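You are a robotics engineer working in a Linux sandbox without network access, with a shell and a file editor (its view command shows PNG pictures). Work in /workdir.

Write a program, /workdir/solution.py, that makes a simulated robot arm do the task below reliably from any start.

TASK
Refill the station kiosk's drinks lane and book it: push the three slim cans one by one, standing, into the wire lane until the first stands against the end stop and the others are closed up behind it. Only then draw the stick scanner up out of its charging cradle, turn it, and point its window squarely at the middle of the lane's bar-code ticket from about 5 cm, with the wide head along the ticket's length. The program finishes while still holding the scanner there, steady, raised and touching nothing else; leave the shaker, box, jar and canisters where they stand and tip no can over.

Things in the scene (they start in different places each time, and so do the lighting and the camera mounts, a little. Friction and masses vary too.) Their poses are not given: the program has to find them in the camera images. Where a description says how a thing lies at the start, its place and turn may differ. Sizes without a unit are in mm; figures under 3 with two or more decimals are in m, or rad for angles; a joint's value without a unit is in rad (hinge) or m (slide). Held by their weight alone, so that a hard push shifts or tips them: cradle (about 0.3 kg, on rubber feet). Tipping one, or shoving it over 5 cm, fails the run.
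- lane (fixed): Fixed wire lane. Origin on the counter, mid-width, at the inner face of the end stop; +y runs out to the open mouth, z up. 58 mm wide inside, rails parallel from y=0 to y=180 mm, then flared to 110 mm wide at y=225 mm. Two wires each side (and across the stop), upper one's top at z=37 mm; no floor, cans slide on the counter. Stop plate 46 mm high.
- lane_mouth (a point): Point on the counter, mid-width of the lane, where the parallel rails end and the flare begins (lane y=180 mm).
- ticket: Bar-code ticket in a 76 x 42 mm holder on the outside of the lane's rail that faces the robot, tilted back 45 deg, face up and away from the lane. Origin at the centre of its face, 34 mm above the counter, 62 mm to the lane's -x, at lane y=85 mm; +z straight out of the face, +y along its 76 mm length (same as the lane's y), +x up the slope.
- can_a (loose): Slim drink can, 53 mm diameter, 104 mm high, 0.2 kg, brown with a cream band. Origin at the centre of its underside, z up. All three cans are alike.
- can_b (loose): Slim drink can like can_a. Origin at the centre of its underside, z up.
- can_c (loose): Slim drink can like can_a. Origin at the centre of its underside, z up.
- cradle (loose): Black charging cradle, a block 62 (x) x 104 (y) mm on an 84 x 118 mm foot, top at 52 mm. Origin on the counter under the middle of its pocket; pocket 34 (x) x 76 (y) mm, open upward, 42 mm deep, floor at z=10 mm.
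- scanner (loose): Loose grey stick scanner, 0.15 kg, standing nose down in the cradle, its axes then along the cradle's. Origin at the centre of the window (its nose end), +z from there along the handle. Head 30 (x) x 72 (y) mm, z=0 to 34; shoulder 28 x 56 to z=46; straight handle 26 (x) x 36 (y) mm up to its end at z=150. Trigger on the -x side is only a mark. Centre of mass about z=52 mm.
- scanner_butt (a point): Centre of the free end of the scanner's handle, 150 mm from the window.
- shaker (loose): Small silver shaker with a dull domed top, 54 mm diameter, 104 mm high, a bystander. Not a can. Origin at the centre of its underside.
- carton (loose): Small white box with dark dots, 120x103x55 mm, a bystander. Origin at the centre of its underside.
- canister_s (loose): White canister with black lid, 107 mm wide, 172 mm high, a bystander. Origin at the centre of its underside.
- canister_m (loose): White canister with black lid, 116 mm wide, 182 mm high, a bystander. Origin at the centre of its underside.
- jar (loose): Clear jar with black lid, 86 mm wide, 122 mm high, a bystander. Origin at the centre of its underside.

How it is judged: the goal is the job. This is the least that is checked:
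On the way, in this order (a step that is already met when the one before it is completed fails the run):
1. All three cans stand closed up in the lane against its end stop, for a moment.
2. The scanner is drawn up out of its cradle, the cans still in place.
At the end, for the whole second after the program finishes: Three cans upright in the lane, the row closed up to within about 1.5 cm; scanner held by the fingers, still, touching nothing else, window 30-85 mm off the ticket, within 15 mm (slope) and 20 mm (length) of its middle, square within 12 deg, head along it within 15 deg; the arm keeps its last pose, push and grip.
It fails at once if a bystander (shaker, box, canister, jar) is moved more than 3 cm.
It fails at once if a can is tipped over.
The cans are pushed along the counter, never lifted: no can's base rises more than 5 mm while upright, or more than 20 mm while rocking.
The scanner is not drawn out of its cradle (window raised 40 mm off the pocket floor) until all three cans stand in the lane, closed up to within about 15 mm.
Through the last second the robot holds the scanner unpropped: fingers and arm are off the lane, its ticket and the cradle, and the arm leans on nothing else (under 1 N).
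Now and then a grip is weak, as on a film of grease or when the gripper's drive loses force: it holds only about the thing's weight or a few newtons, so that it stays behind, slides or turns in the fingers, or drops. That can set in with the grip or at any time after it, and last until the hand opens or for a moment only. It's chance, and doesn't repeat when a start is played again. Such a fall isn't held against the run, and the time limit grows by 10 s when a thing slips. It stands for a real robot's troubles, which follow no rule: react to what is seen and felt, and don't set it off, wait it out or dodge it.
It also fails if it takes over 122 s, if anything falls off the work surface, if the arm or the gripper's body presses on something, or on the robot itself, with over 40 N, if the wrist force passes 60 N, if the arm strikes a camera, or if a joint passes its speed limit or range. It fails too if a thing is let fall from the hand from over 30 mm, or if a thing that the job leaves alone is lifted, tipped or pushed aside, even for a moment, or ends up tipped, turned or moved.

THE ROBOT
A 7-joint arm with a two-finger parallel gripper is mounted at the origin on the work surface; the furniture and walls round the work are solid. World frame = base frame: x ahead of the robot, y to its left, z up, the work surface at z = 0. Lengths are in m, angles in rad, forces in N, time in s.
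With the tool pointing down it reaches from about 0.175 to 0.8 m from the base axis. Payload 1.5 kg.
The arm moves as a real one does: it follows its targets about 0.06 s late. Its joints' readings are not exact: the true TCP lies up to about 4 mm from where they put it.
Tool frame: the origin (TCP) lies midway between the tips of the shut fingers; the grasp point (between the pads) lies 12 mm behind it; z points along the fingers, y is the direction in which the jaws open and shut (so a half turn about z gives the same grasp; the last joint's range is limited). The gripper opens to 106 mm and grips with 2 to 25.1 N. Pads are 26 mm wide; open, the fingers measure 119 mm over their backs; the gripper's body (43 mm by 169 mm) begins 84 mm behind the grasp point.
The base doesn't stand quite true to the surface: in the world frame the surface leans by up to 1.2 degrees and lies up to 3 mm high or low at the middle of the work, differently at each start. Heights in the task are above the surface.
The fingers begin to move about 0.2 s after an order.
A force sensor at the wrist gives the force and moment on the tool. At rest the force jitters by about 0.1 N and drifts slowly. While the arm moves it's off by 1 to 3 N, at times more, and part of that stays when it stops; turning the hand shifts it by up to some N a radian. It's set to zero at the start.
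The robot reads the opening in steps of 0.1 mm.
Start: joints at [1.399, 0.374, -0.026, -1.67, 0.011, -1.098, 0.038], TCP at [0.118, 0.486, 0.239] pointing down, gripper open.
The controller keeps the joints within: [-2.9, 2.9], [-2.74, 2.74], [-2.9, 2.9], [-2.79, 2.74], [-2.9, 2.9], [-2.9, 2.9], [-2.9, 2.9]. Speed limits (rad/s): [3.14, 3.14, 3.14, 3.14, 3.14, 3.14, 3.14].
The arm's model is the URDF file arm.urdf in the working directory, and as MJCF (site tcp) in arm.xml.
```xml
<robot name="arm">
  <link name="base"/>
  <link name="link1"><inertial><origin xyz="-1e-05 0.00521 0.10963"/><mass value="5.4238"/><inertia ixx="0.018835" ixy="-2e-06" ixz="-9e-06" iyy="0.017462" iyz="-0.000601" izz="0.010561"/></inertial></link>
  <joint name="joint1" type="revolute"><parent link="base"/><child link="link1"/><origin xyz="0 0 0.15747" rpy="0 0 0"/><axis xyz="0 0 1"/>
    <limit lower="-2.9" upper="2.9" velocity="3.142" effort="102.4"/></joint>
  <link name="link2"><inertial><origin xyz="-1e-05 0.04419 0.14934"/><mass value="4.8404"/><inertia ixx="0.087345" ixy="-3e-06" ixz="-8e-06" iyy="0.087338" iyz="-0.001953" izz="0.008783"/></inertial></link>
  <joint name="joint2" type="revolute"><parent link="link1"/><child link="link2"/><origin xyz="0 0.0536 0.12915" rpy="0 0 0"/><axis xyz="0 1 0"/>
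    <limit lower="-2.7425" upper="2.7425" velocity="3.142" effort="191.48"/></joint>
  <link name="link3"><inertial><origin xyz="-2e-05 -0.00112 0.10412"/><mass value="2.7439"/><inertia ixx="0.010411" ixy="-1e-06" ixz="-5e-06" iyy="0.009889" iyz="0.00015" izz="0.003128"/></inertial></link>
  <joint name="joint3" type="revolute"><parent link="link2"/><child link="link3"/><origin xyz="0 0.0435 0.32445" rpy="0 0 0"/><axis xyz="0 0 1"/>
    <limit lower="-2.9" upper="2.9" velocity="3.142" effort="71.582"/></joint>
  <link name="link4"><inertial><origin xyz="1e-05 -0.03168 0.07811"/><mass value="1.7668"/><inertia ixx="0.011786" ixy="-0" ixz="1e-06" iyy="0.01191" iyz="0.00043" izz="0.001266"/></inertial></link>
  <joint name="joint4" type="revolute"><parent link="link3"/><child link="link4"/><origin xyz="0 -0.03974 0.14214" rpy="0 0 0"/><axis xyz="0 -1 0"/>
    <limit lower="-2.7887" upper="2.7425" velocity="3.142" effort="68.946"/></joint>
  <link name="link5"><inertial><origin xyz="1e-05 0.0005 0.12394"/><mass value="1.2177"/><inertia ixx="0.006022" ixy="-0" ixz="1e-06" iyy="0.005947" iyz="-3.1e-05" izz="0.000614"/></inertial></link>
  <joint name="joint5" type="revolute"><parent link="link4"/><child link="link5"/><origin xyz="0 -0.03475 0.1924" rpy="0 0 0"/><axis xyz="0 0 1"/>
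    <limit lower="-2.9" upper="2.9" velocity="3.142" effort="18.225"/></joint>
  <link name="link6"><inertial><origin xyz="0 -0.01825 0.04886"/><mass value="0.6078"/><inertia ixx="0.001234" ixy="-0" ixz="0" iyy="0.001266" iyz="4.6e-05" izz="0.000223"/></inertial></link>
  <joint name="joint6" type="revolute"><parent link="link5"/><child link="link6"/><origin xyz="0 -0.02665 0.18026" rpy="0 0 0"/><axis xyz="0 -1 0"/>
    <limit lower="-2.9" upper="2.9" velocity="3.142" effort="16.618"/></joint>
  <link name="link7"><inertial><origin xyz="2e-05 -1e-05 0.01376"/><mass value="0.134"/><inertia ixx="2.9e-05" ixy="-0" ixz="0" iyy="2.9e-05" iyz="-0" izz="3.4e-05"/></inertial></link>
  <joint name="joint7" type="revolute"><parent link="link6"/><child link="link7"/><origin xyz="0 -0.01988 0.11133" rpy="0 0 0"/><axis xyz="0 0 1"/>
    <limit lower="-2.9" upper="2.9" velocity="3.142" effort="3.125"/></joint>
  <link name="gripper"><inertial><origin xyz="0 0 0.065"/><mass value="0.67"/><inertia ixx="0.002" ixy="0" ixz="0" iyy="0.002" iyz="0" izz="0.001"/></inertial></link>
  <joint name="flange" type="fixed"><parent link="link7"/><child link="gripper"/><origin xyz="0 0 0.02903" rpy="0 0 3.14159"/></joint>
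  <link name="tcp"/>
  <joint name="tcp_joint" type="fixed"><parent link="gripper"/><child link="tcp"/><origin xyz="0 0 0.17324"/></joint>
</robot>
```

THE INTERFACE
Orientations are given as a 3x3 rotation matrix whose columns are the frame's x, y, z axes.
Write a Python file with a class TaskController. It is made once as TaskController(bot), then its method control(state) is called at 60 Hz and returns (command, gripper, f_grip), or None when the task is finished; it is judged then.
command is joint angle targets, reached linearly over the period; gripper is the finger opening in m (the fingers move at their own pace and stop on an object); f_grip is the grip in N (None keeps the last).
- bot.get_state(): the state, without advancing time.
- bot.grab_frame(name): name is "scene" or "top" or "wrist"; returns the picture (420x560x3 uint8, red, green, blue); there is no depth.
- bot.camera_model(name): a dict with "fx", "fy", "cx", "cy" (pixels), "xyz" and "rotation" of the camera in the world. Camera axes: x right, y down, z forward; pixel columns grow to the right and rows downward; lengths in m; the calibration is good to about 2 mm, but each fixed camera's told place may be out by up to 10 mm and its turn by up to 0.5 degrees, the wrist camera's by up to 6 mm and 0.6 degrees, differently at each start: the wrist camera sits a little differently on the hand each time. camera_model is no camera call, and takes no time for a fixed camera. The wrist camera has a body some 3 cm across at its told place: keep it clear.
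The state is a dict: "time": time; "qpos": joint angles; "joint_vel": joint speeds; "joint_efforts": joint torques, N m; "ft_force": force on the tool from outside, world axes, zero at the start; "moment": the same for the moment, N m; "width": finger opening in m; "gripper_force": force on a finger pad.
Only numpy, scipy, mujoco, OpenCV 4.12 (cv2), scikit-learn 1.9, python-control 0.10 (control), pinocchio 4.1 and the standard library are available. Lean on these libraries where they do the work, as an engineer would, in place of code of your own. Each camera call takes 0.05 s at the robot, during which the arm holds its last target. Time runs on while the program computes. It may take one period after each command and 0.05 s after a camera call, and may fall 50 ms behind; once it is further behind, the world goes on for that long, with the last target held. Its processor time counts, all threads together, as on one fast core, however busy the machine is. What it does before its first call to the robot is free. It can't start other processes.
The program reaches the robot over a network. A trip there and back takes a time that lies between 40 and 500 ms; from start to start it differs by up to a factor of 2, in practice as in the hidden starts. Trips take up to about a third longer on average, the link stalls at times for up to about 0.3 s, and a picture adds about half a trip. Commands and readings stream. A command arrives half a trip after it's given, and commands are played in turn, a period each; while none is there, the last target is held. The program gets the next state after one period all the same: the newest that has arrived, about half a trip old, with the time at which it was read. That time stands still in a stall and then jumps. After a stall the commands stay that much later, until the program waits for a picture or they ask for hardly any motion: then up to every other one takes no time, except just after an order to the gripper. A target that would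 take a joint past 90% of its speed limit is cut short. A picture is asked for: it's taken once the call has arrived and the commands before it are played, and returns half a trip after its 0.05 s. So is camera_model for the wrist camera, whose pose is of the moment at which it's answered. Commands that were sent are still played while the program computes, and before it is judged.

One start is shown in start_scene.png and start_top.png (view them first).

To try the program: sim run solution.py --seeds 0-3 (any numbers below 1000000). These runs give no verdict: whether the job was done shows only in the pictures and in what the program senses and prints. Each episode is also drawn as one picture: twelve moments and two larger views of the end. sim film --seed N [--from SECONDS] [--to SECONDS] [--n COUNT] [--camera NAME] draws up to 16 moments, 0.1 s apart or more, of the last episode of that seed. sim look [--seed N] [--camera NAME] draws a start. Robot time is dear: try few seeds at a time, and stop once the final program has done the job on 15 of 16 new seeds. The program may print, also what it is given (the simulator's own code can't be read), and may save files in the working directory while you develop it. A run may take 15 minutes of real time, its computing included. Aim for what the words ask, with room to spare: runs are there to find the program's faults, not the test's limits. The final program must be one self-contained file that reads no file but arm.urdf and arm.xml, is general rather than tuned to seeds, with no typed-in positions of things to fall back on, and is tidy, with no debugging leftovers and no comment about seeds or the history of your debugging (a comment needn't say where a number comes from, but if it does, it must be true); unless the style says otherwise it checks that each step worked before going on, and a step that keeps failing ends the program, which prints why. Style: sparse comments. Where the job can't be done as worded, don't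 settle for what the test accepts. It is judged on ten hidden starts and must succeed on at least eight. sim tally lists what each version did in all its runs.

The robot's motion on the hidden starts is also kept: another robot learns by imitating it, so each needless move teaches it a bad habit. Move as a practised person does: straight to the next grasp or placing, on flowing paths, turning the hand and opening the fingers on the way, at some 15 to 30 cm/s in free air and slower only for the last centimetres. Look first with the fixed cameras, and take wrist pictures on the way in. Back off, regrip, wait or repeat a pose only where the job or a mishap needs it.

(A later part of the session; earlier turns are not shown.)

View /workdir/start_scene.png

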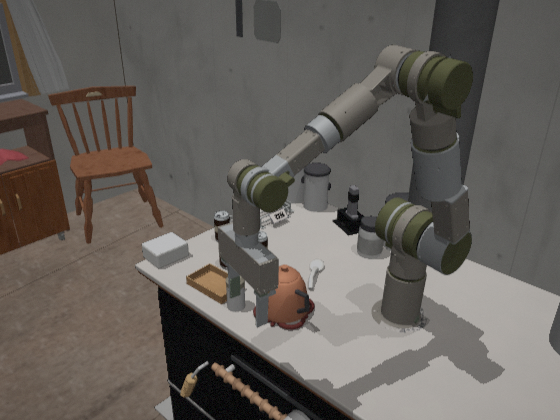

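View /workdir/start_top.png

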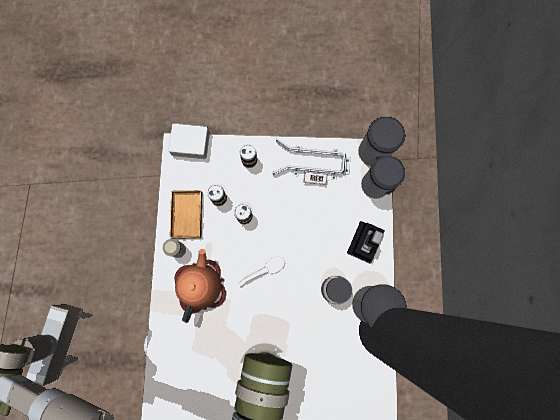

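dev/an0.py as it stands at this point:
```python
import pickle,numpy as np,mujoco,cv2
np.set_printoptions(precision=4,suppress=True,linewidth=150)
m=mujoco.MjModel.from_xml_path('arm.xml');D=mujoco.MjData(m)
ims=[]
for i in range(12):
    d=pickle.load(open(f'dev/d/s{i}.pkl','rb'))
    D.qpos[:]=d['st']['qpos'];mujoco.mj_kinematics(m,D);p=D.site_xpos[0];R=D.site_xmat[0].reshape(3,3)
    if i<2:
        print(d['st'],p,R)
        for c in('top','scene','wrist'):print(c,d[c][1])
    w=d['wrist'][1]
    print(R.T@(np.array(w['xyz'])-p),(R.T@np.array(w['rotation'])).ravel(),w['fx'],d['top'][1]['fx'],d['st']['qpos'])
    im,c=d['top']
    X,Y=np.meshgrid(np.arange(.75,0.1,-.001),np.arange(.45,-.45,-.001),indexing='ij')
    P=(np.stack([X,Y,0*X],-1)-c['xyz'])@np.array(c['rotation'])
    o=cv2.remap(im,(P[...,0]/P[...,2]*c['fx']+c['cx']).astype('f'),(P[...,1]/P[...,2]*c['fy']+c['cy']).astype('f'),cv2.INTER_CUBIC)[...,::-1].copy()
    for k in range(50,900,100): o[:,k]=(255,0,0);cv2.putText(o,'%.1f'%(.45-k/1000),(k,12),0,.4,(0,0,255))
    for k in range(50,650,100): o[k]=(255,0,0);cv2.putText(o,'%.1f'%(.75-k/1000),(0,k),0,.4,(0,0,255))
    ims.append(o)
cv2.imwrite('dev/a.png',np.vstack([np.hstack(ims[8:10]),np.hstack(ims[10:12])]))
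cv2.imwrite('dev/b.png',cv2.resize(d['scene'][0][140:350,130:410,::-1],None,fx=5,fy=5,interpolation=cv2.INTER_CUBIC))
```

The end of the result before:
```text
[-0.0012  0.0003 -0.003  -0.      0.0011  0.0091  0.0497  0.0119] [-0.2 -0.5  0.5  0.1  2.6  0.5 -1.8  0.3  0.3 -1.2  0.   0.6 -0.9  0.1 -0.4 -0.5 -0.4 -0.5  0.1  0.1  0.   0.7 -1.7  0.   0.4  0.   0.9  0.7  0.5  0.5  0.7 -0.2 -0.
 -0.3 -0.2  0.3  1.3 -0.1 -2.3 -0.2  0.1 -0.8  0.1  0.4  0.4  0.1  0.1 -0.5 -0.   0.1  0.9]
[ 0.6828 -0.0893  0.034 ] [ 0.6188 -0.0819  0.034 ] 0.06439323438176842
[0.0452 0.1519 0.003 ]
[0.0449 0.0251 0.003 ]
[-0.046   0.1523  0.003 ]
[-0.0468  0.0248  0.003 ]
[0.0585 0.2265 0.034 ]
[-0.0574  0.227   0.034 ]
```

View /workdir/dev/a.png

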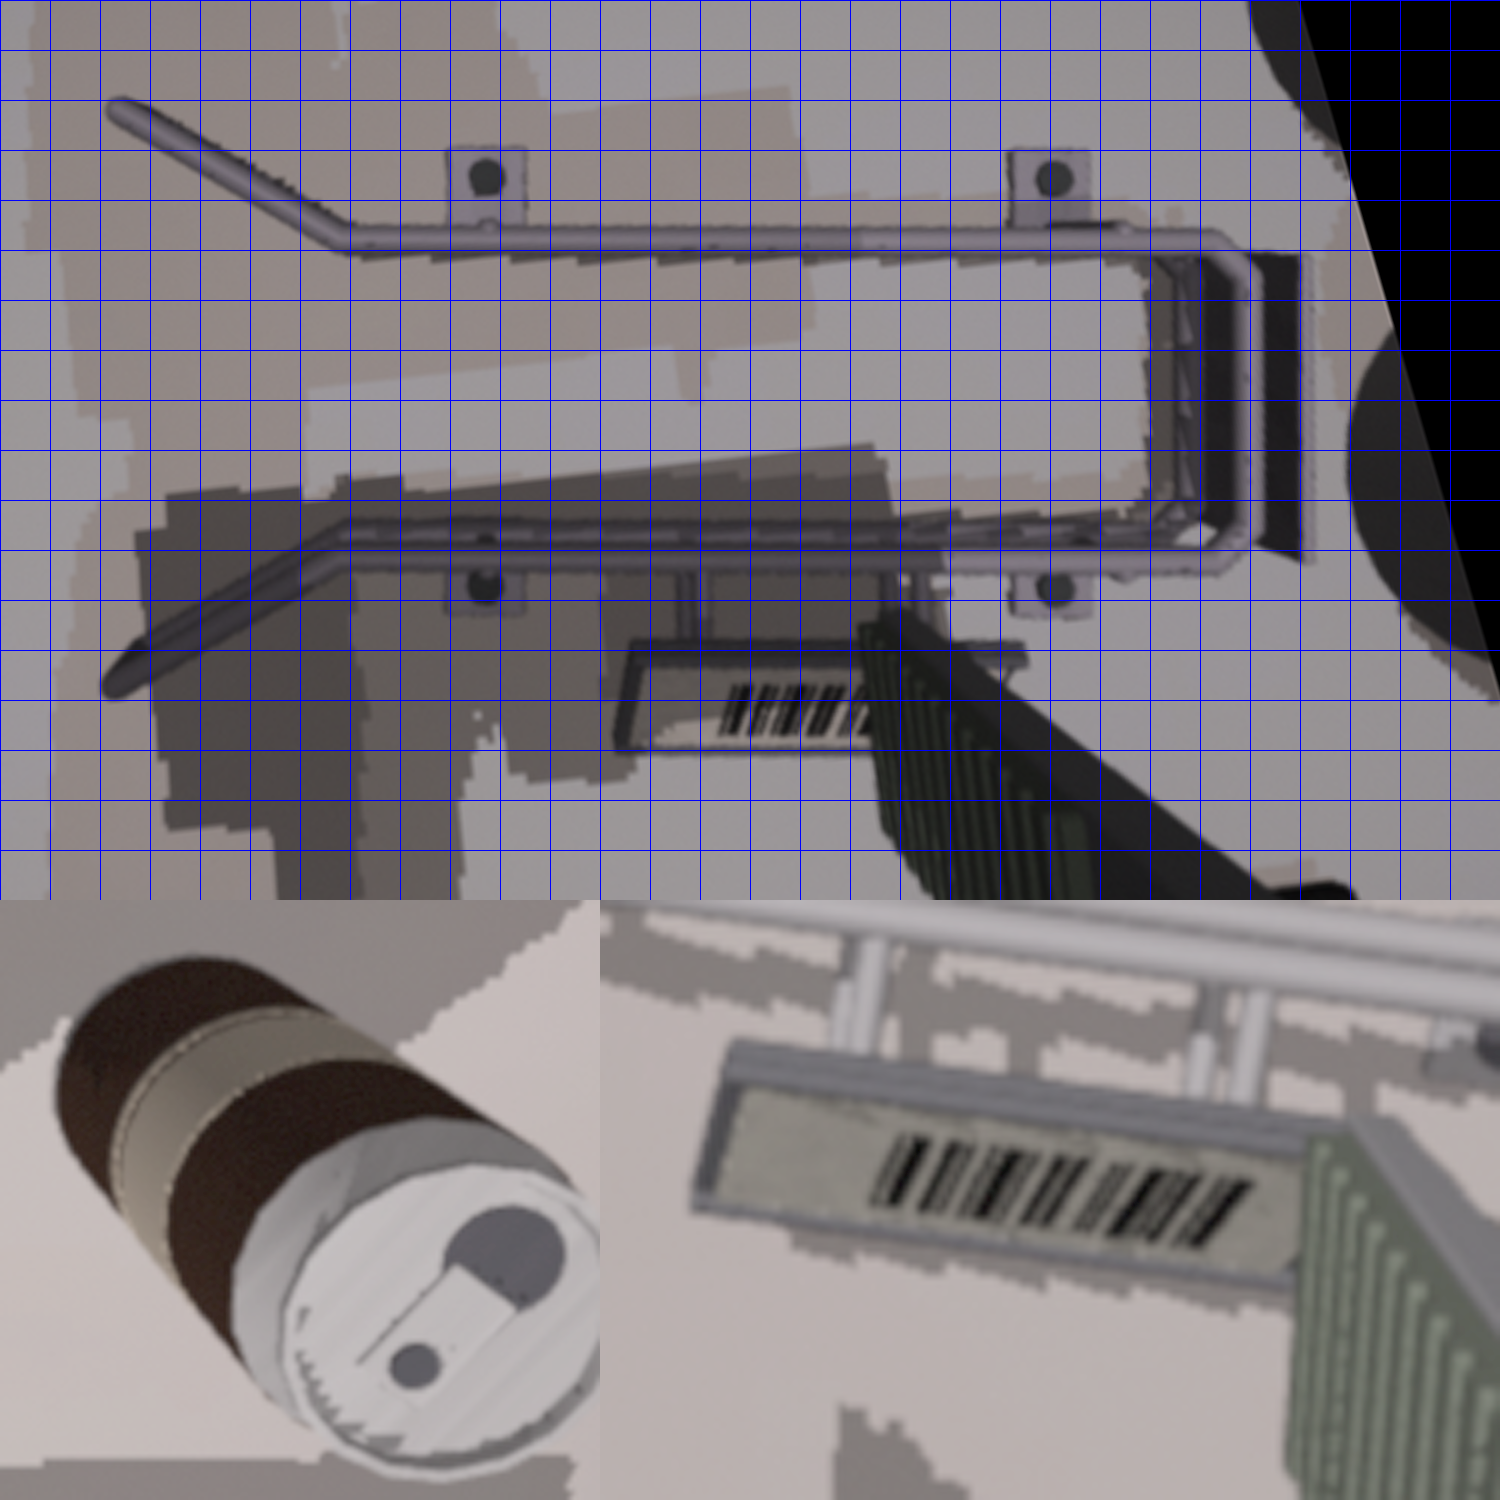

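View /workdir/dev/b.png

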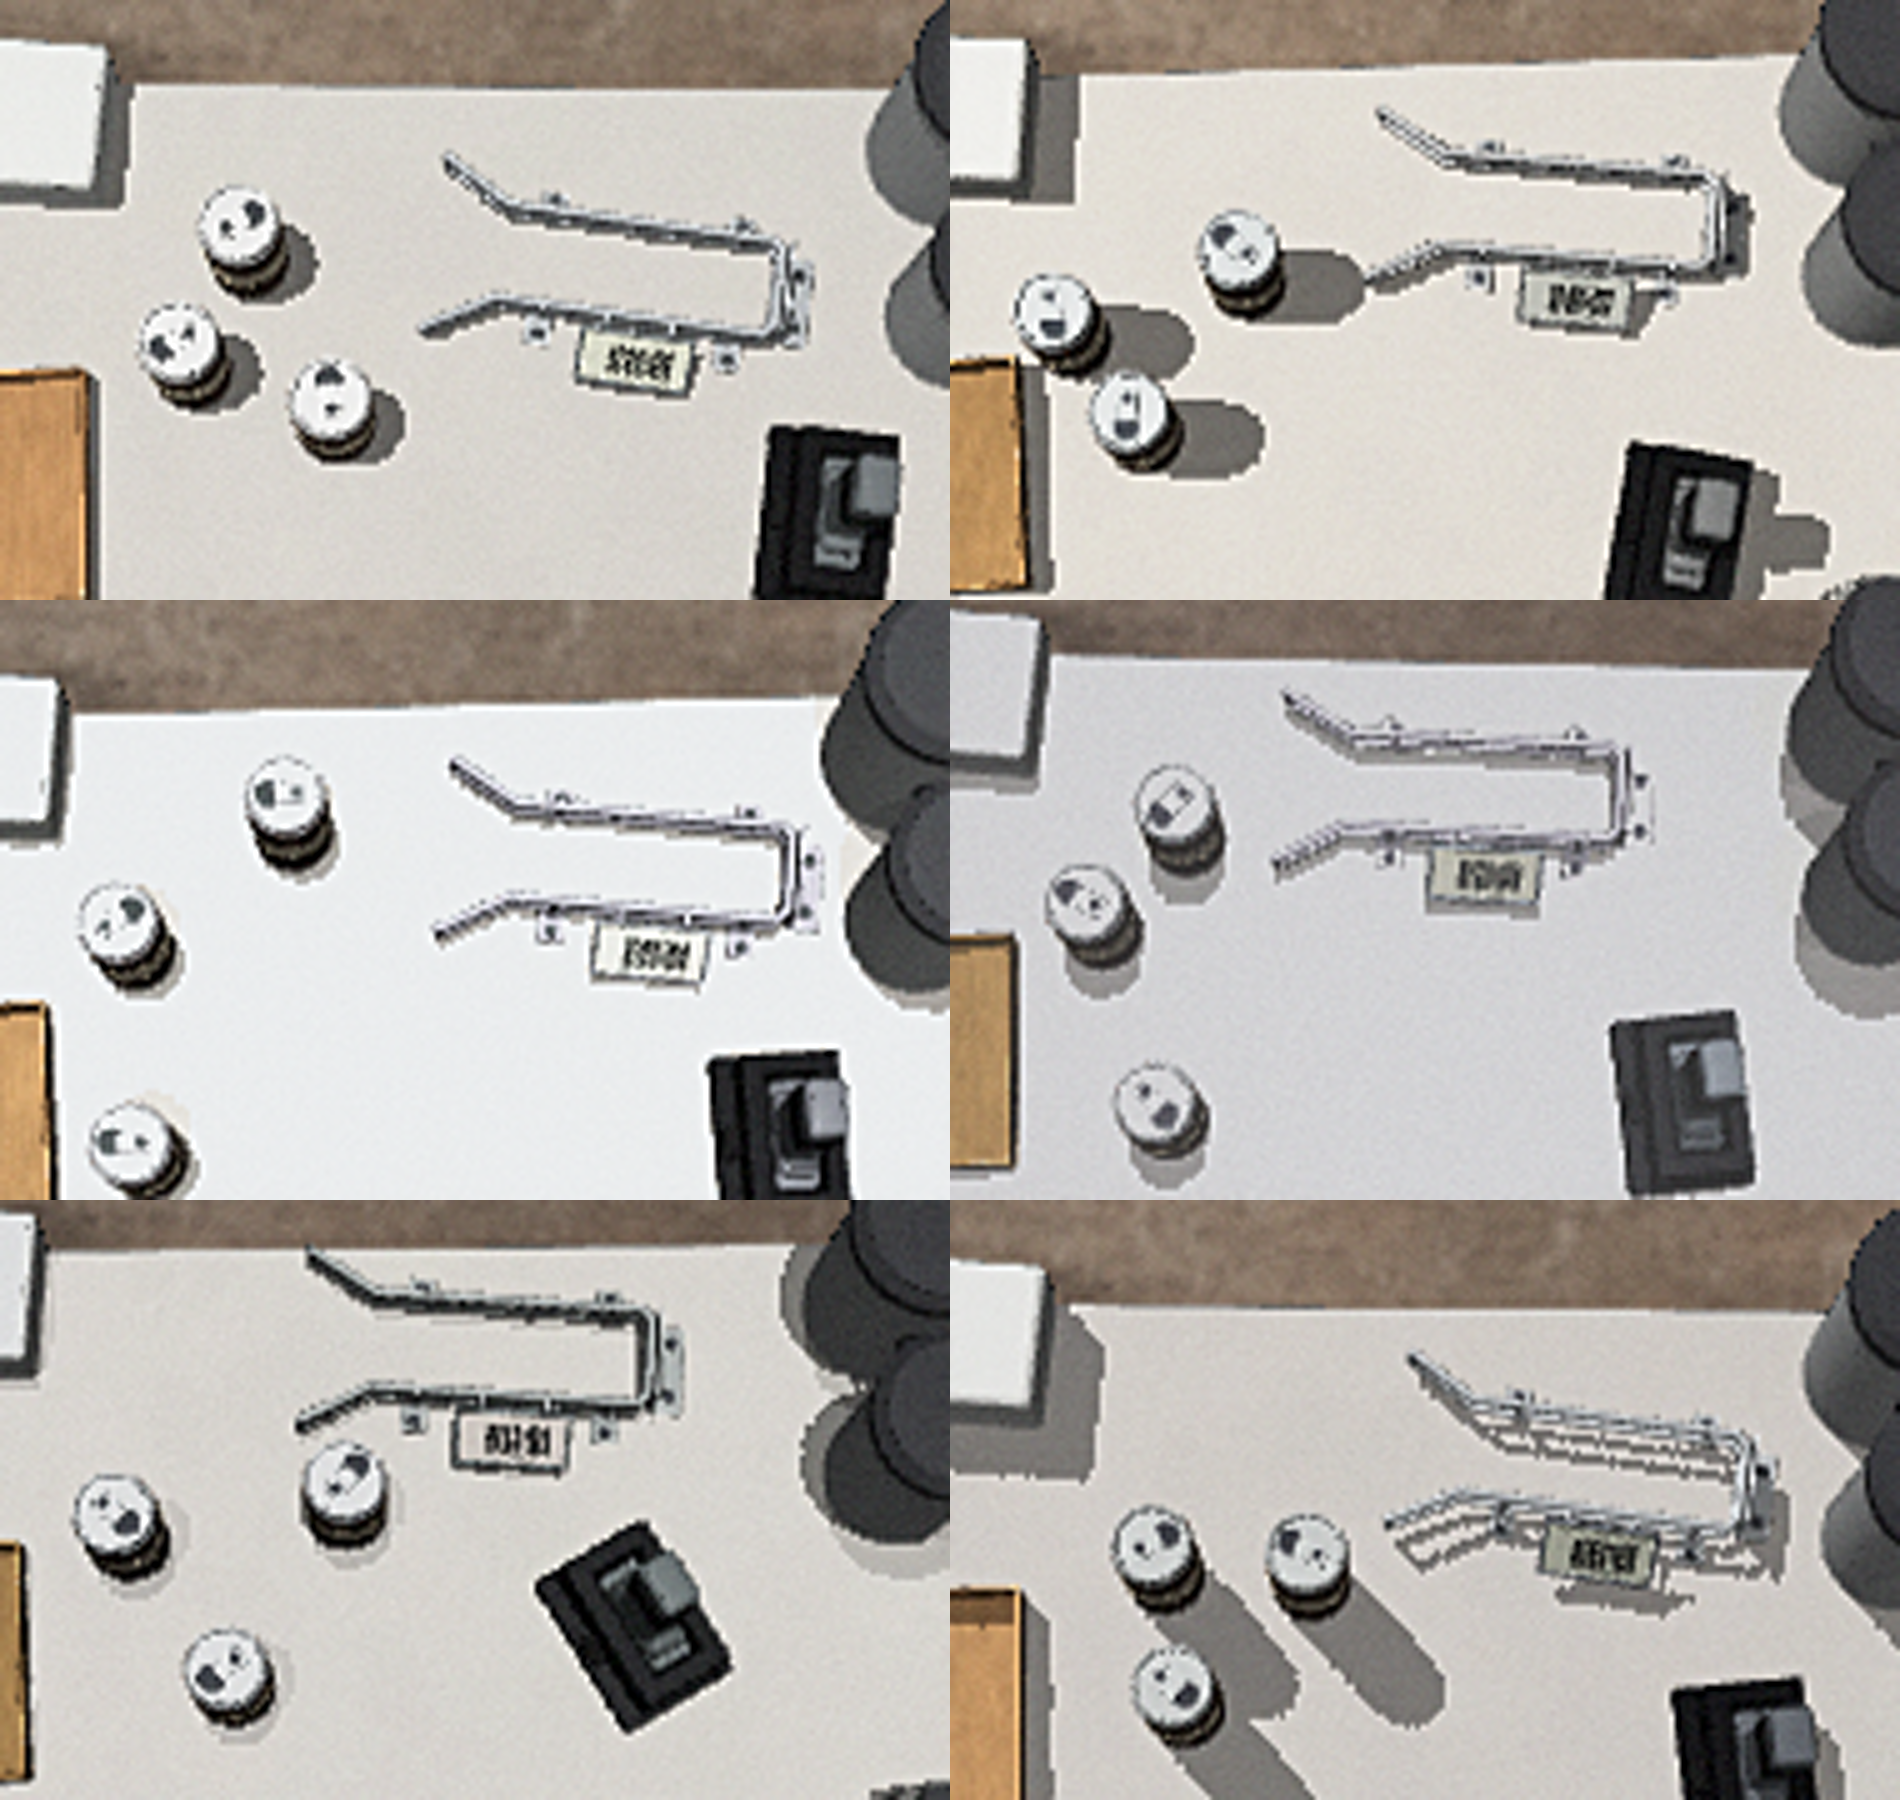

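```bash
cd /workdir; cat > dev/p0_head.py <<'E'
"""Push three cans into the wire lane, then hold the scanner to the lane's ticket."""
import itertools

import cv2
import mujoco
import numpy as np
import pinocchio as pin
from scipy import ndimage

cv2.setNumThreads(1)

DT = 1 / 60
MM = 1e-3
EX, EY, EZ = np.eye(3)
CAN_R, CAN_H = 0.0265, 0.104
SCANNER_LENGTH = 0.150
WORK_AREA = ((0.25, 0.82), (-0.42, 0.42))


class Failure(Exception):
    pass


def pose(p=(0, 0, 0), turn=(0, 0, 0)):
    T = np.eye(4)
    T[:3, :3] = pin.exp3(np.array(turn, float))
    T[:3, 3] = p
    return T


def apply(T, points):
    return np.asarray(points) @ T[:3, :3].T + T[:3, 3]


def unit(v):
    return v / (np.linalg.norm(v, axis=-1, keepdims=True) + 1e-12)


def grid(*axes):
    return np.stack(np.meshgrid(*axes, indexing="ij"), -1).reshape(-1, len(axes))


def span(half, step):
    return np.arange(-half, half + step / 2, step)


def yaw_of(T):
    return np.arctan2(T[1, 0], T[0, 0])


inv = np.linalg.inv
norm = np.linalg.norm
DOWN = pose(turn=np.pi * EX)
TICKET = pose((-0.062, 0.085, 0.034), -np.pi / 4 * EY)
POCKET = pose((0, 0, 0.010))


E
cat > dev/p1_vis.py <<'E'
# ---- What things look like. A mark is a bit of edge: point, tangent, direction to its bright side.

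def boxes(*rows):
    """Corner pairs from rows of (x size, y size, bottom, top) in mm."""
    return np.array([[(-a / 2, -b / 2, lo), (a / 2, b / 2, hi)] for a, b, lo, hi in rows]) * MM


SCANNER_SOLID = boxes((30, 72, 0, 34), (28, 56, 34, 46), (26, 36, 46, 150))
CRADLE_SOLID = boxes((84, 118, 0, 8), (62, 104, 8, 52))
DOCKED_SOLID = np.vstack([CRADLE_SOLID, SCANNER_SOLID + POCKET[:3, 3]])
CAN_SOLID = boxes((55, 32, 0, 104), (32, 55, 0, 104), (45, 45, 0, 104))
CARTON_SOLID = boxes((103, 120, 0, 55))
RAIL = np.array([(0.032, 0.0), (0.032, 0.180), (0.058, 0.225)])

G = dict(c0=4., c1=40., c2=66., c3=92., cr=26.5, rim=23., rimz=104., sx=45., sy0=25., sy1=150., sz=3., sr=3.8, low=13.,
         bx0=-10., bx1=10., by0=-25., by1=18., tx=18., ty=35., tz=0.5, fo0=6.5, fo1=10., fz=0., px=12., pz=-1.5, py=0.,
         kx=14., kz=-80., ex=17., ey=-20.)


def line(a, b, bright, n):
    a, b = np.array(a, float), np.array(b, float)
    marks = np.empty((n, 3, 3))
    marks[:, 0] = a + (np.arange(n)[:, None] + 1) / (n + 1) * (b - a)
    marks[:, 1] = b - a
    marks[:, 2] = bright
    return marks


def ring(centre, radius, n, outward=0.0, upward=0.0):
    a = np.arange(n) * 2 * np.pi / n
    out = np.c_[np.cos(a), np.sin(a), 0 * a]
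    return np.stack([centre + radius * out, out[:, [1, 0, 2]] * (-1, 1, 0), outward * out + upward * EZ], 1)


def rectangle(x0, x1, y0, y1, z, outward, nx, ny):
    return np.vstack([line((x0, y0, z), (x0, y1, z), -outward * EX, ny), line((x1, y0, z), (x1, y1, z), outward * EX, ny),
                      line((x0, y0, z), (x1, y0, z), -outward * EY, nx), line((x0, y1, z), (x1, y1, z), outward * EY, nx)])


def placed(T, marks):
    marks = marks @ T[:3, :3].T
    marks[:, 0] += T[:3, 3]
    return marks


def covered(points, eye, solid, depth=1.0):
    """Which sight lines meet the solid within `depth` times the distance to their point."""
    t = (solid - eye) / (points - eye + 1e-12)[:, None, None]
    near, far = t.min(2).max(2), t.max(2).min(2)
    return ((near < far) & (near < depth) & (far > 0)).any(1)


def box_edges(solid, step):
    marks = []
    for corners, axis, i, j in itertools.product(solid, range(3), (0, 1), (0, 1)):
        u, v = (axis + 1) % 3, (axis + 2) % 3
        ends, out = corners.copy(), np.zeros(3)
        ends[:, u], ends[:, v], out[u], out[v] = corners[i, u], corners[j, v], 2 * i - 1, 2 * j - 1
        marks.append(line(*ends, out, int(np.ptp(corners[:, axis]) / step)))
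    return np.vstack(marks)


def outline(edges, solid, eye):
    """The edges that bound a dark solid against the counter."""
    facing = (eye - edges[:, 0]) * edges[:, 2]
    edges = edges[(facing.max(1) > 0) & (facing.min(1) < 0)]
    return edges[~covered(edges[:, 0] + 0.5 * MM * edges[:, 2], eye, solid, np.inf)]


CRADLE_EDGES = box_edges(CRADLE_SOLID, 0.008)
SCANNER_EDGES = box_edges(SCANNER_SOLID, 0.006)


def cradle_marks(eye):
    return outline(CRADLE_EDGES, DOCKED_SOLID, eye)


def scanner_marks(eye):
    return outline(SCANNER_EDGES, SCANNER_SOLID, eye)


def carton_marks(eye):
    x, y, z = CARTON_SOLID[0, 1]
    foot = rectangle(-x, x, -y, y, 0, 1, 8, 8)
    return np.vstack([rectangle(-x, x, -y, y, z, -1, 8, 8), foot[((eye - foot[:, 0]) * foot[:, 2]).sum(1) > 0]])


def can_marks(eye):
    marks = []
    R = G['cr'] * MM
    for z, radius, up, slope in ((G['c0'], R, -1, -0.08), (G['c1'], R, 1, -0.12), (G['c2'], R, -1, -0.12),
                                 (G['c3'], R, 1, -0.06), (G['rimz'], G['rim'] * MM, 0, 0.15)):
        r = ring(z * MM * EZ, radius, 36, abs(up) - 1, up)
        marks.append(r[((eye - r[:, 0]) * (r[:, 0] * (1, 1, 0) / radius + slope * EZ)).sum(1) > 0])
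    away = norm(eye[:2])
    if away > 0.25 * eye[2] and away > 2 * CAN_R:
        for side in (-1, 1):
            a = np.arctan2(eye[1], eye[0]) + side * np.arccos(CAN_R / away)
            out = np.array([np.cos(a), np.sin(a), 0])
            marks.append(line(R * out, R * out + 0.092 * EZ, out, 6))
    return np.vstack(marks)


def lane_marks(eye):
    marks = [ring(np.array([side * G['sx'], y, G['sz']]) * MM, G['sr'] * MM, 10, 1) for side in (-1, 1) for y in (G['sy0'], G['sy1'])]
    marks.append(placed(TICKET, rectangle(G['bx0'] * MM, G['bx1'] * MM, G['by0'] * MM, G['by1'] * MM, 0, 1, 4, 10)))
    marks.append(placed(TICKET, rectangle(-G['tx'] * MM, G['tx'] * MM, -G['ty'] * MM, G['ty'] * MM, G['tz'] * MM, -1, 5, 8)))
    for side, (k, n) in itertools.product((-1, 1), ((0, 10), (1, 5))):
        a, b = np.c_[RAIL[k:k + 2] * (side, 1), (0, 0)]
        across = unit(np.array([b[1] - a[1], a[0] - b[0], 0]))
        for out in (across, -across):
            off = (eye - a) @ out
            z = G['low'] * MM if off > 0 else 0.034
            edge = unit((eye[2] - z) * out - off * EZ)
            marks.append(line(a + z * EZ + 0.003 * edge, b + z * EZ + 0.003 * edge, edge, n))
    return np.vstack(marks)


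def finger_marks(width):
    marks = np.vstack([line((13, G['fo0'], 0), (13, G['fo1'], -79), EY, 14),
                       line((13, 3.5, G['fz']), (13, 6.5, G['fz']), EZ, 4),
                       line((12, G['py'], G['pz']), (-12, G['py'], G['pz']), EZ - EY, 6),
                       line((-G['px'], G['py'], -2), (-G['px'], G['py'], -50), -EY, 8),
                       line((G['kx'], 12, G['kz']), (G['kx'], 30, G['kz']), EZ, 8)])
    marks[:, 0] = marks[:, 0] * MM + width / 2 * EY
    return np.vstack([marks, marks * (1, -1, 1)])


def hand_solid(width):
    side = np.array([[(-14, -1, -96), (14, 11, 1)], [(-16, 0, -96), (16, 34, -78)]]) * MM + width / 2 * EY
    return np.vstack([side, side * (1, -1, 1), boxes((45, 170, -140, -95))])


# ---- Estimation

class Frame:
    """A pose in a parent frame. `sigma` is its first uncertainty: xyz in mm, then turns in degrees."""

    def __init__(self, parent, sigma, marks=None, solid=None):
        self.parent, self.marks, self.solid = parent, marks, solid
        self.sigma = np.r_[np.array(sigma[:3]) * MM, np.radians(sigma[3:])] + 1e-6
        self.local = np.eye(4)

    @property
    def world(self):
        return self.parent.world @ self.local if self.parent else self.local

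    def chain(self):
        return [self] + (self.parent.chain() if self.parent else [])


class View:
    def __init__(self, image, model, camera, blur):
        self.image, self.camera = image, camera
        self.K = np.array([[model["fx"], 0, model["cx"]], [0, model["fy"], model["cy"]], [0, 0, 1]])
        grey = cv2.cvtColor(image, cv2.COLOR_RGB2GRAY).astype(np.float32)
        self.grey = cv2.GaussianBlur(grey, (0, 0), 0.7)
        log = np.log(cv2.GaussianBlur(grey, (0, 0), blur) + 25)
        gx, gy = cv2.Sobel(log, -1, 1, 0, scale=blur / 8), cv2.Sobel(log, -1, 0, 1, scale=blur / 8)
        size = np.sqrt(gx * gx + gy * gy + 0.15 ** 2)
        self.slopes = gx / size, gy / size

    def project(self, points):
        uvw = apply(inv(self.camera.world), points) @ self.K.T
        return uvw[..., :2] / np.maximum(uvw[..., 2:], 1e-6)

    def sample(self, picture, pixels):
        return cv2.remap(picture, pixels.astype(np.float32), None, cv2.INTER_LINEAR, borderMode=cv2.BORDER_REPLICATE)

    def marks(self, thing, blockers=()):
        """World points of the thing's visible marks, with unit normals across their sight lines."""
        T, eye = thing.world, self.camera.world[:3, 3]
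        points, tangents, bright = placed(T, thing.marks(apply(inv(T), eye))).swapaxes(0, 1)
        normals = unit(np.cross(tangents, points - eye))
        normals *= np.sign((normals * bright).sum(1))[:, None]
        uv = self.project(points)
        keep = ((uv > 4) & (uv < np.array(self.grey.shape[::-1]) - 5)).all(1)
        for other in blockers:
            if other is not thing and other.solid is not None:
                B = inv(other.world)
                keep &= ~covered(apply(B, points), apply(B, eye), other.solid)
        return points[keep], normals[keep]

    def match(self, points, normals, shifts):
        """Mean edge agreement, from -1 to 1, of the marks under each world shift."""
        if not len(points):
            return np.zeros(len(shifts))
        C = inv(self.camera.world)
        a = (apply(C, points) @ self.K.T).astype(np.float32).T
        b = (shifts @ C[:3, :3].T @ self.K.T).astype(np.float32).T
        u, v, w = (np.add.outer(a[i], b[i]) for i in range(3))
        u, v = u / w, v / w
        n = unit((normals @ C[:3, :3].T)[:, :2]).astype(np.float32)
        return sum(np.einsum("i,ij", n[:, i], cv2.remap(self.slopes[i], u, v, cv2.INTER_NEAREST)) for i in (0, 1)) / len(n)

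    def edge_offsets(self, points, normals, reach):
        """Pixels from each mark to the edge beside it, whether there is one, and pixels per metre there."""
        C = inv(self.camera.world)
        n = (normals @ C[:3, :3].T)[:, :2]
        scale = self.K[0, 0] / apply(C, points)[:, 2] / norm(n, axis=1)
        steps = span(reach + 1, 0.5)
        profile = self.sample(self.grey, self.project(points)[:, None] + steps[:, None] * unit(n)[:, None])
        rise = profile[:, 2:] - profile[:, :-2]
        left, mid, right = rise[:, :-2], rise[:, 1:-1], rise[:, 2:]
        contrast = mid / (profile[:, 2:-2] + 25) * ((mid >= left) & (mid > right))
        best = np.arange(len(n)), (contrast * np.exp(-(steps[2:-2] / reach) ** 2)).argmax(1)
        fine = 0.25 * (right - left)[best] / np.maximum((2 * mid - left - right)[best], 1e-6)
        found = contrast[best] > 0.04
        return np.where(found, steps[2:-2][best[1]] + fine, 0), found, scale

    def align(self, moved, things, shifts, blockers=(), sign=1):
        """Shift frame `moved` by whichever world shift of the things matches best."""
        points, normals = map(np.vstack, zip(*(self.marks(t, blockers) for t in things)))
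        scores = self.match(points, normals, shifts)
        if scores.max() > 0:
            moved.local = moved.local @ pose(sign * shifts[scores.argmax()] @ moved.world[:3, :3])
        return scores.max()

    def survey(self, thing, spots, attitudes):
        """Best score and attitude of the thing at each spot of its parent frame."""
        scores = np.zeros((len(attitudes), len(spots)))
        tiles = np.floor(spots[:, :2] / 0.15) @ (1, 100)
        for tile in np.unique(tiles):
            here = tiles == tile
            middle = spots[here].mean(0)
            for row, attitude in zip(scores, attitudes):
                thing.local = pose(middle) @ attitude
                row[here] = self.match(*self.marks(thing), (spots[here] - middle) @ thing.parent.world[:3, :3].T)
        return scores.max(0), scores.argmax(0)

    def find(self, thing, spots, attitudes):
        if not len(spots):
            return 0.0
        scores, which = self.survey(thing, spots, attitudes)
        best = scores.argmax()
        thing.local = pose(spots[best]) @ attitudes[which[best]]
        return scores[best]


def turns(half, step):
    return [pose(turn=a * EZ) for a in np.radians(span(half, step))]


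class Scene:
    """Poses of the things, the counter and the cameras, refined together by an iterated Kalman filter."""

    def __init__(self):
        self.counter = Frame(None, (0, 0, 3, 0.7, 0.7, 0))
        self.counter.local = pose((np.mean(WORK_AREA[0]), 0, 0))
        self.top = Frame(None, (6, 6, 6, 0.3, 0.3, 0.3))
        self.hand = Frame(None, (0.6, 0.6, 0.6, 0.06, 0.06, 0.06))
        self.wrist = Frame(self.hand, (4, 4, 4, 0.35, 0.35, 0.35))
        self.lane = Frame(self.counter, (30, 30, 0, 0, 0, 5), lane_marks)
        self.cans = [Frame(self.counter, (30, 30, 0, 0, 0, 0), can_marks, CAN_SOLID) for _ in range(3)]
        self.cradle = Frame(self.counter, (30, 30, 0, 0, 0, 8), cradle_marks, DOCKED_SOLID)
        self.held = Frame(self.hand, (0.5, 8, 8, 5, 0.4, 0.4), scanner_marks, SCANNER_SOLID)
        self.fallen = Frame(self.counter, (3, 8, 8, 5, 2, 2), scanner_marks, SCANNER_SOLID)
        frames = [self.counter, self.top, self.hand, self.wrist, self.lane, *self.cans, self.cradle, self.held, self.fallen]
        self.slot = {f: slice(6 * i, 6 * i + 6) for i, f in enumerate(frames)}
        self.cov = np.diag(np.concatenate([f.sigma for f in frames]) ** 2)

    def reset(self, frame, local):
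        s = self.slot[frame]
        frame.local = local
        self.cov[s, :] = self.cov[:, s] = 0
        self.cov[s, s] = np.diag(frame.sigma ** 2)

    def linearise(self, view, thing, blockers, reach):
        points, normals = view.marks(thing, blockers)
        J = np.zeros((len(points), len(self.cov)))
        if not len(points):
            return J, np.zeros(0), np.zeros(0, bool)
        offsets, found, scale = view.edge_offsets(points, normals, reach)
        for sign, end in ((1, thing), (-1, view.camera)):
            for frame in end.chain():
                T = frame.world
                n = normals @ T[:3, :3]
                J[:, self.slot[frame]] += sign * np.c_[n, np.cross(apply(inv(T), points), n)]
        return J * scale[:, None], offsets, found

    def update(self, view, things, blockers=(), noise=1.0, reaches=(4, 2.5, 2)):
        """Fit the things' marks to the picture; gives each thing's share of marks that lie on an edge."""
        prior, moved = inv(self.cov), np.zeros(len(self.cov))
        start = {f: f.local for f in self.slot}
        for reach in reaches:
            rows = [self.linearise(view, t, blockers, reach) for t in things]
            J, offsets, found = map(np.concatenate, zip(*rows))
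            target, rest = offsets + J @ moved, offsets
            for soft in (reach / 2, reach / 3, reach / 4):
                weighted = J.T * (found / (1 + (rest / soft) ** 2) / noise ** 2)
                information = prior + weighted @ J
                moved = np.linalg.solve(information, weighted @ target)
                rest = target - J @ moved
            for frame, s in self.slot.items():
                frame.local = start[frame] @ pose(moved[s][:3], moved[s][3:])
        self.cov = inv(information)
        hits = np.split(found & (abs(rest) < 1.5), np.cumsum([len(r[1]) for r in rows])[:-1])
        return [h.mean() if len(h) else 0.0 for h in hits]

    def spots(self, step):
        return apply(inv(self.counter.local), grid(*(np.arange(*a, step) for a in WORK_AREA), [0])) * (1, 1, 0)

    def dark_spots(self, view, step, height, window, low, high):
        """Spots where the share of dark pixels in a window at that height lies between the bounds."""
        spots = self.spots(step)
        uv = view.project(apply(self.counter.world, spots + height * EZ))
        u, v = np.clip(np.rint(uv).astype(int), 0, np.array(view.grey.shape[::-1]) - 1).T
        dark = (view.grey < 0.45 * np.percentile(view.grey[v, u], 75)).astype(np.float32)
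        share = cv2.blur(dark, (window, window))[v, u]
        return spots[(share > low) & (share <= high)]

    def find_cans(self, view, cans):
        spots = self.dark_spots(view, 0.003, 0.06, 23, 0.03, 0.7)
        spots = spots[apply(inv(self.lane.local), spots)[:, 1] > 0.12]
        scores, _ = view.survey(cans[0], spots, [np.eye(4)])
        for can in cans:
            if scores.max(initial=0) < 0.3:
                raise Failure("cannot find all the cans")
            best = spots[scores.argmax()]
            self.dbg.append(scores.max())
            can.local = pose(best)
            scores[norm(spots - best, axis=1) < 1.8 * CAN_R] = 0
        self.dbg.append(scores.max())

    def discover(self, view):
        self.dbg = []
        a = view.find(self.lane, self.dark_spots(view, 0.003, TICKET[2, 3], 11, 0.04, 0.6), [T @ pose(-TICKET[:3, 3] * (1, 1, 0)) for T in turns(24, 4)])
        b = view.find(self.cradle, self.dark_spots(view, 0.004, 0.03, 25, 0.6, 1.1), turns(84, 12))
        self.dbg += [a, b]
        self.find_cans(view, self.cans)
        things = [self.lane, self.cradle, *self.cans]
        self.dbg += self.update(view, things, things, 1.2, (2, 1.5, 1.5))


E
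cat > dev/tools.py <<'E'
import numpy as np,cv2,pickle
np.set_printoptions(precision=3,suppress=True,linewidth=190)
def draw(view,things,blockers=(),s=3,crop=None):
    im=cv2.resize(view.image[...,::-1],None,fx=s,fy=s,interpolation=cv2.INTER_CUBIC)
    im=(255*(im/255.)**.75).astype('uint8')
    for t in things:
        P,N=view.marks(t,blockers)
        if not len(P):continue
        o,f,_=view.edge_offsets(P,N,2)
        for uv,oo,ff in zip(view.project(P),o,f):
            cv2.circle(im,tuple(np.rint((uv+.5)*s-.5).astype(int)),2 if s>1.4 else 1,(0,255,0) if ff and abs(oo)<1 else (0,0,255),-1)
    if crop: im=im[int(crop[1]*s):int(crop[3]*s),int(crop[0]*s):int(crop[2]*s)]
    return im
def sheet(ims,n,f):
    ims=list(ims)
    while len(ims)%n: ims.append(0*ims[0])
    cv2.imwrite(f,np.vstack([np.hstack(ims[i:i+n]) for i in range(0,len(ims),n)]))
E
cat > dev/t_top.py <<'E'
import sys,time;sys.path.insert(0,'dev')
from tools import *
from vis import *
o=[]
for i in range(12):
    d=pickle.load(open(f'dev/d/s{i}.pkl','rb'));t=time.process_time()
    S=Scene();im,c=d['top'];S.top.local=pose(c['xyz']);S.top.local[:3,:3]=c['rotation']
    v=View(im,c,S.top,1.0);S.discover(v)
    print(i,'%.2f'%(time.process_time()-t),np.round(S.dbg,2),S.lane.world[:2,3],np.degrees([yaw_of(S.lane.world),yaw_of(S.cradle.world)]).round(),S.cradle.world[:2,3])
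    o.append(draw(v,[S.lane,S.cradle,*S.cans],S.cans,3,(180,110,400,280)))
sheet(o,3,'dev/a.png')
E
cat dev/p0_head.py dev/p1_vis.py > dev/vis.py; OPENBLAS_NUM_THREADS=1 python dev/t_top.py
```

View /workdir/dev/a.png

```text
0 0.71 [0.54 0.88 0.58 0.46 0.45 0.27 0.92 1.   0.9  0.89 0.96] [ 0.619 -0.231] [-7. 83.] [ 0.469 -0.266]
1 0.67 [0.48 0.89 0.49 0.41 0.36 0.32 0.86 1.   0.93 0.9  0.9 ] [ 0.571 -0.192] [ 8. 81.] [ 0.467 -0.278]
2 0.72 [0.45 0.83 0.5  0.48 0.43 0.3  0.86 1.   0.93 0.94 0.87] [ 0.646 -0.241] [-6. 77.] [ 0.435 -0.213]
3 0.64 [0.47 0.87 0.49 0.41 0.4  0.36 0.96 1.   0.88 0.86 0.85] [ 0.568 -0.202] [ 2. 83.] [ 0.424 -0.233]
4 0.69 [0.44 0.88 0.49 0.41 0.32 0.3  0.95 1.   0.89 0.86 0.85] [ 0.62  -0.262] [ -6. -88.] [ 0.446 -0.252]
5 0.75 [0.48 0.89 0.5  0.49 0.39 0.28 0.95 1.   0.87 0.92 0.83] [ 0.656 -0.242] [ -2. -74.] [ 0.443 -0.235]
6 0.68 [0.35 0.87 0.44 0.41 0.39 0.28 0.84 1.   0.86 0.82 0.91] [ 0.666 -0.178] [  0. -83.] [ 0.458 -0.229]
7 0.93 [0.6  0.93 0.43 0.39 0.35 0.3  0.95 1.   0.77 0.89 0.88] [ 0.679 -0.186] [ -4. -59.] [ 0.503 -0.176]
8 0.69 [0.47 0.93 0.49 0.44 0.33 0.29 0.97 1.   0.91 0.88 0.79] [ 0.607 -0.199] [  5. -85.] [ 0.414 -0.269]
9 0.79 [0.32 0.84 0.62 0.52 0.46 0.32 0.78 1.   0.89 0.92 0.94] [ 0.62  -0.239] [  7. -89.] [ 0.407 -0.249]
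10 0.59 [0.45 0.82 0.51 0.4  0.35 0.28 0.94 1.   0.87 0.88 0.89] [ 0.68  -0.177] [ -5. -67.] [ 0.434 -0.187]
11 0.69 [0.31 0.94 0.42 0.4  0.39 0.35 0.86 1.   0.93 0.88 0.91] [ 0.619 -0.246] [ -7. -84.] [ 0.43  -0.253]
```

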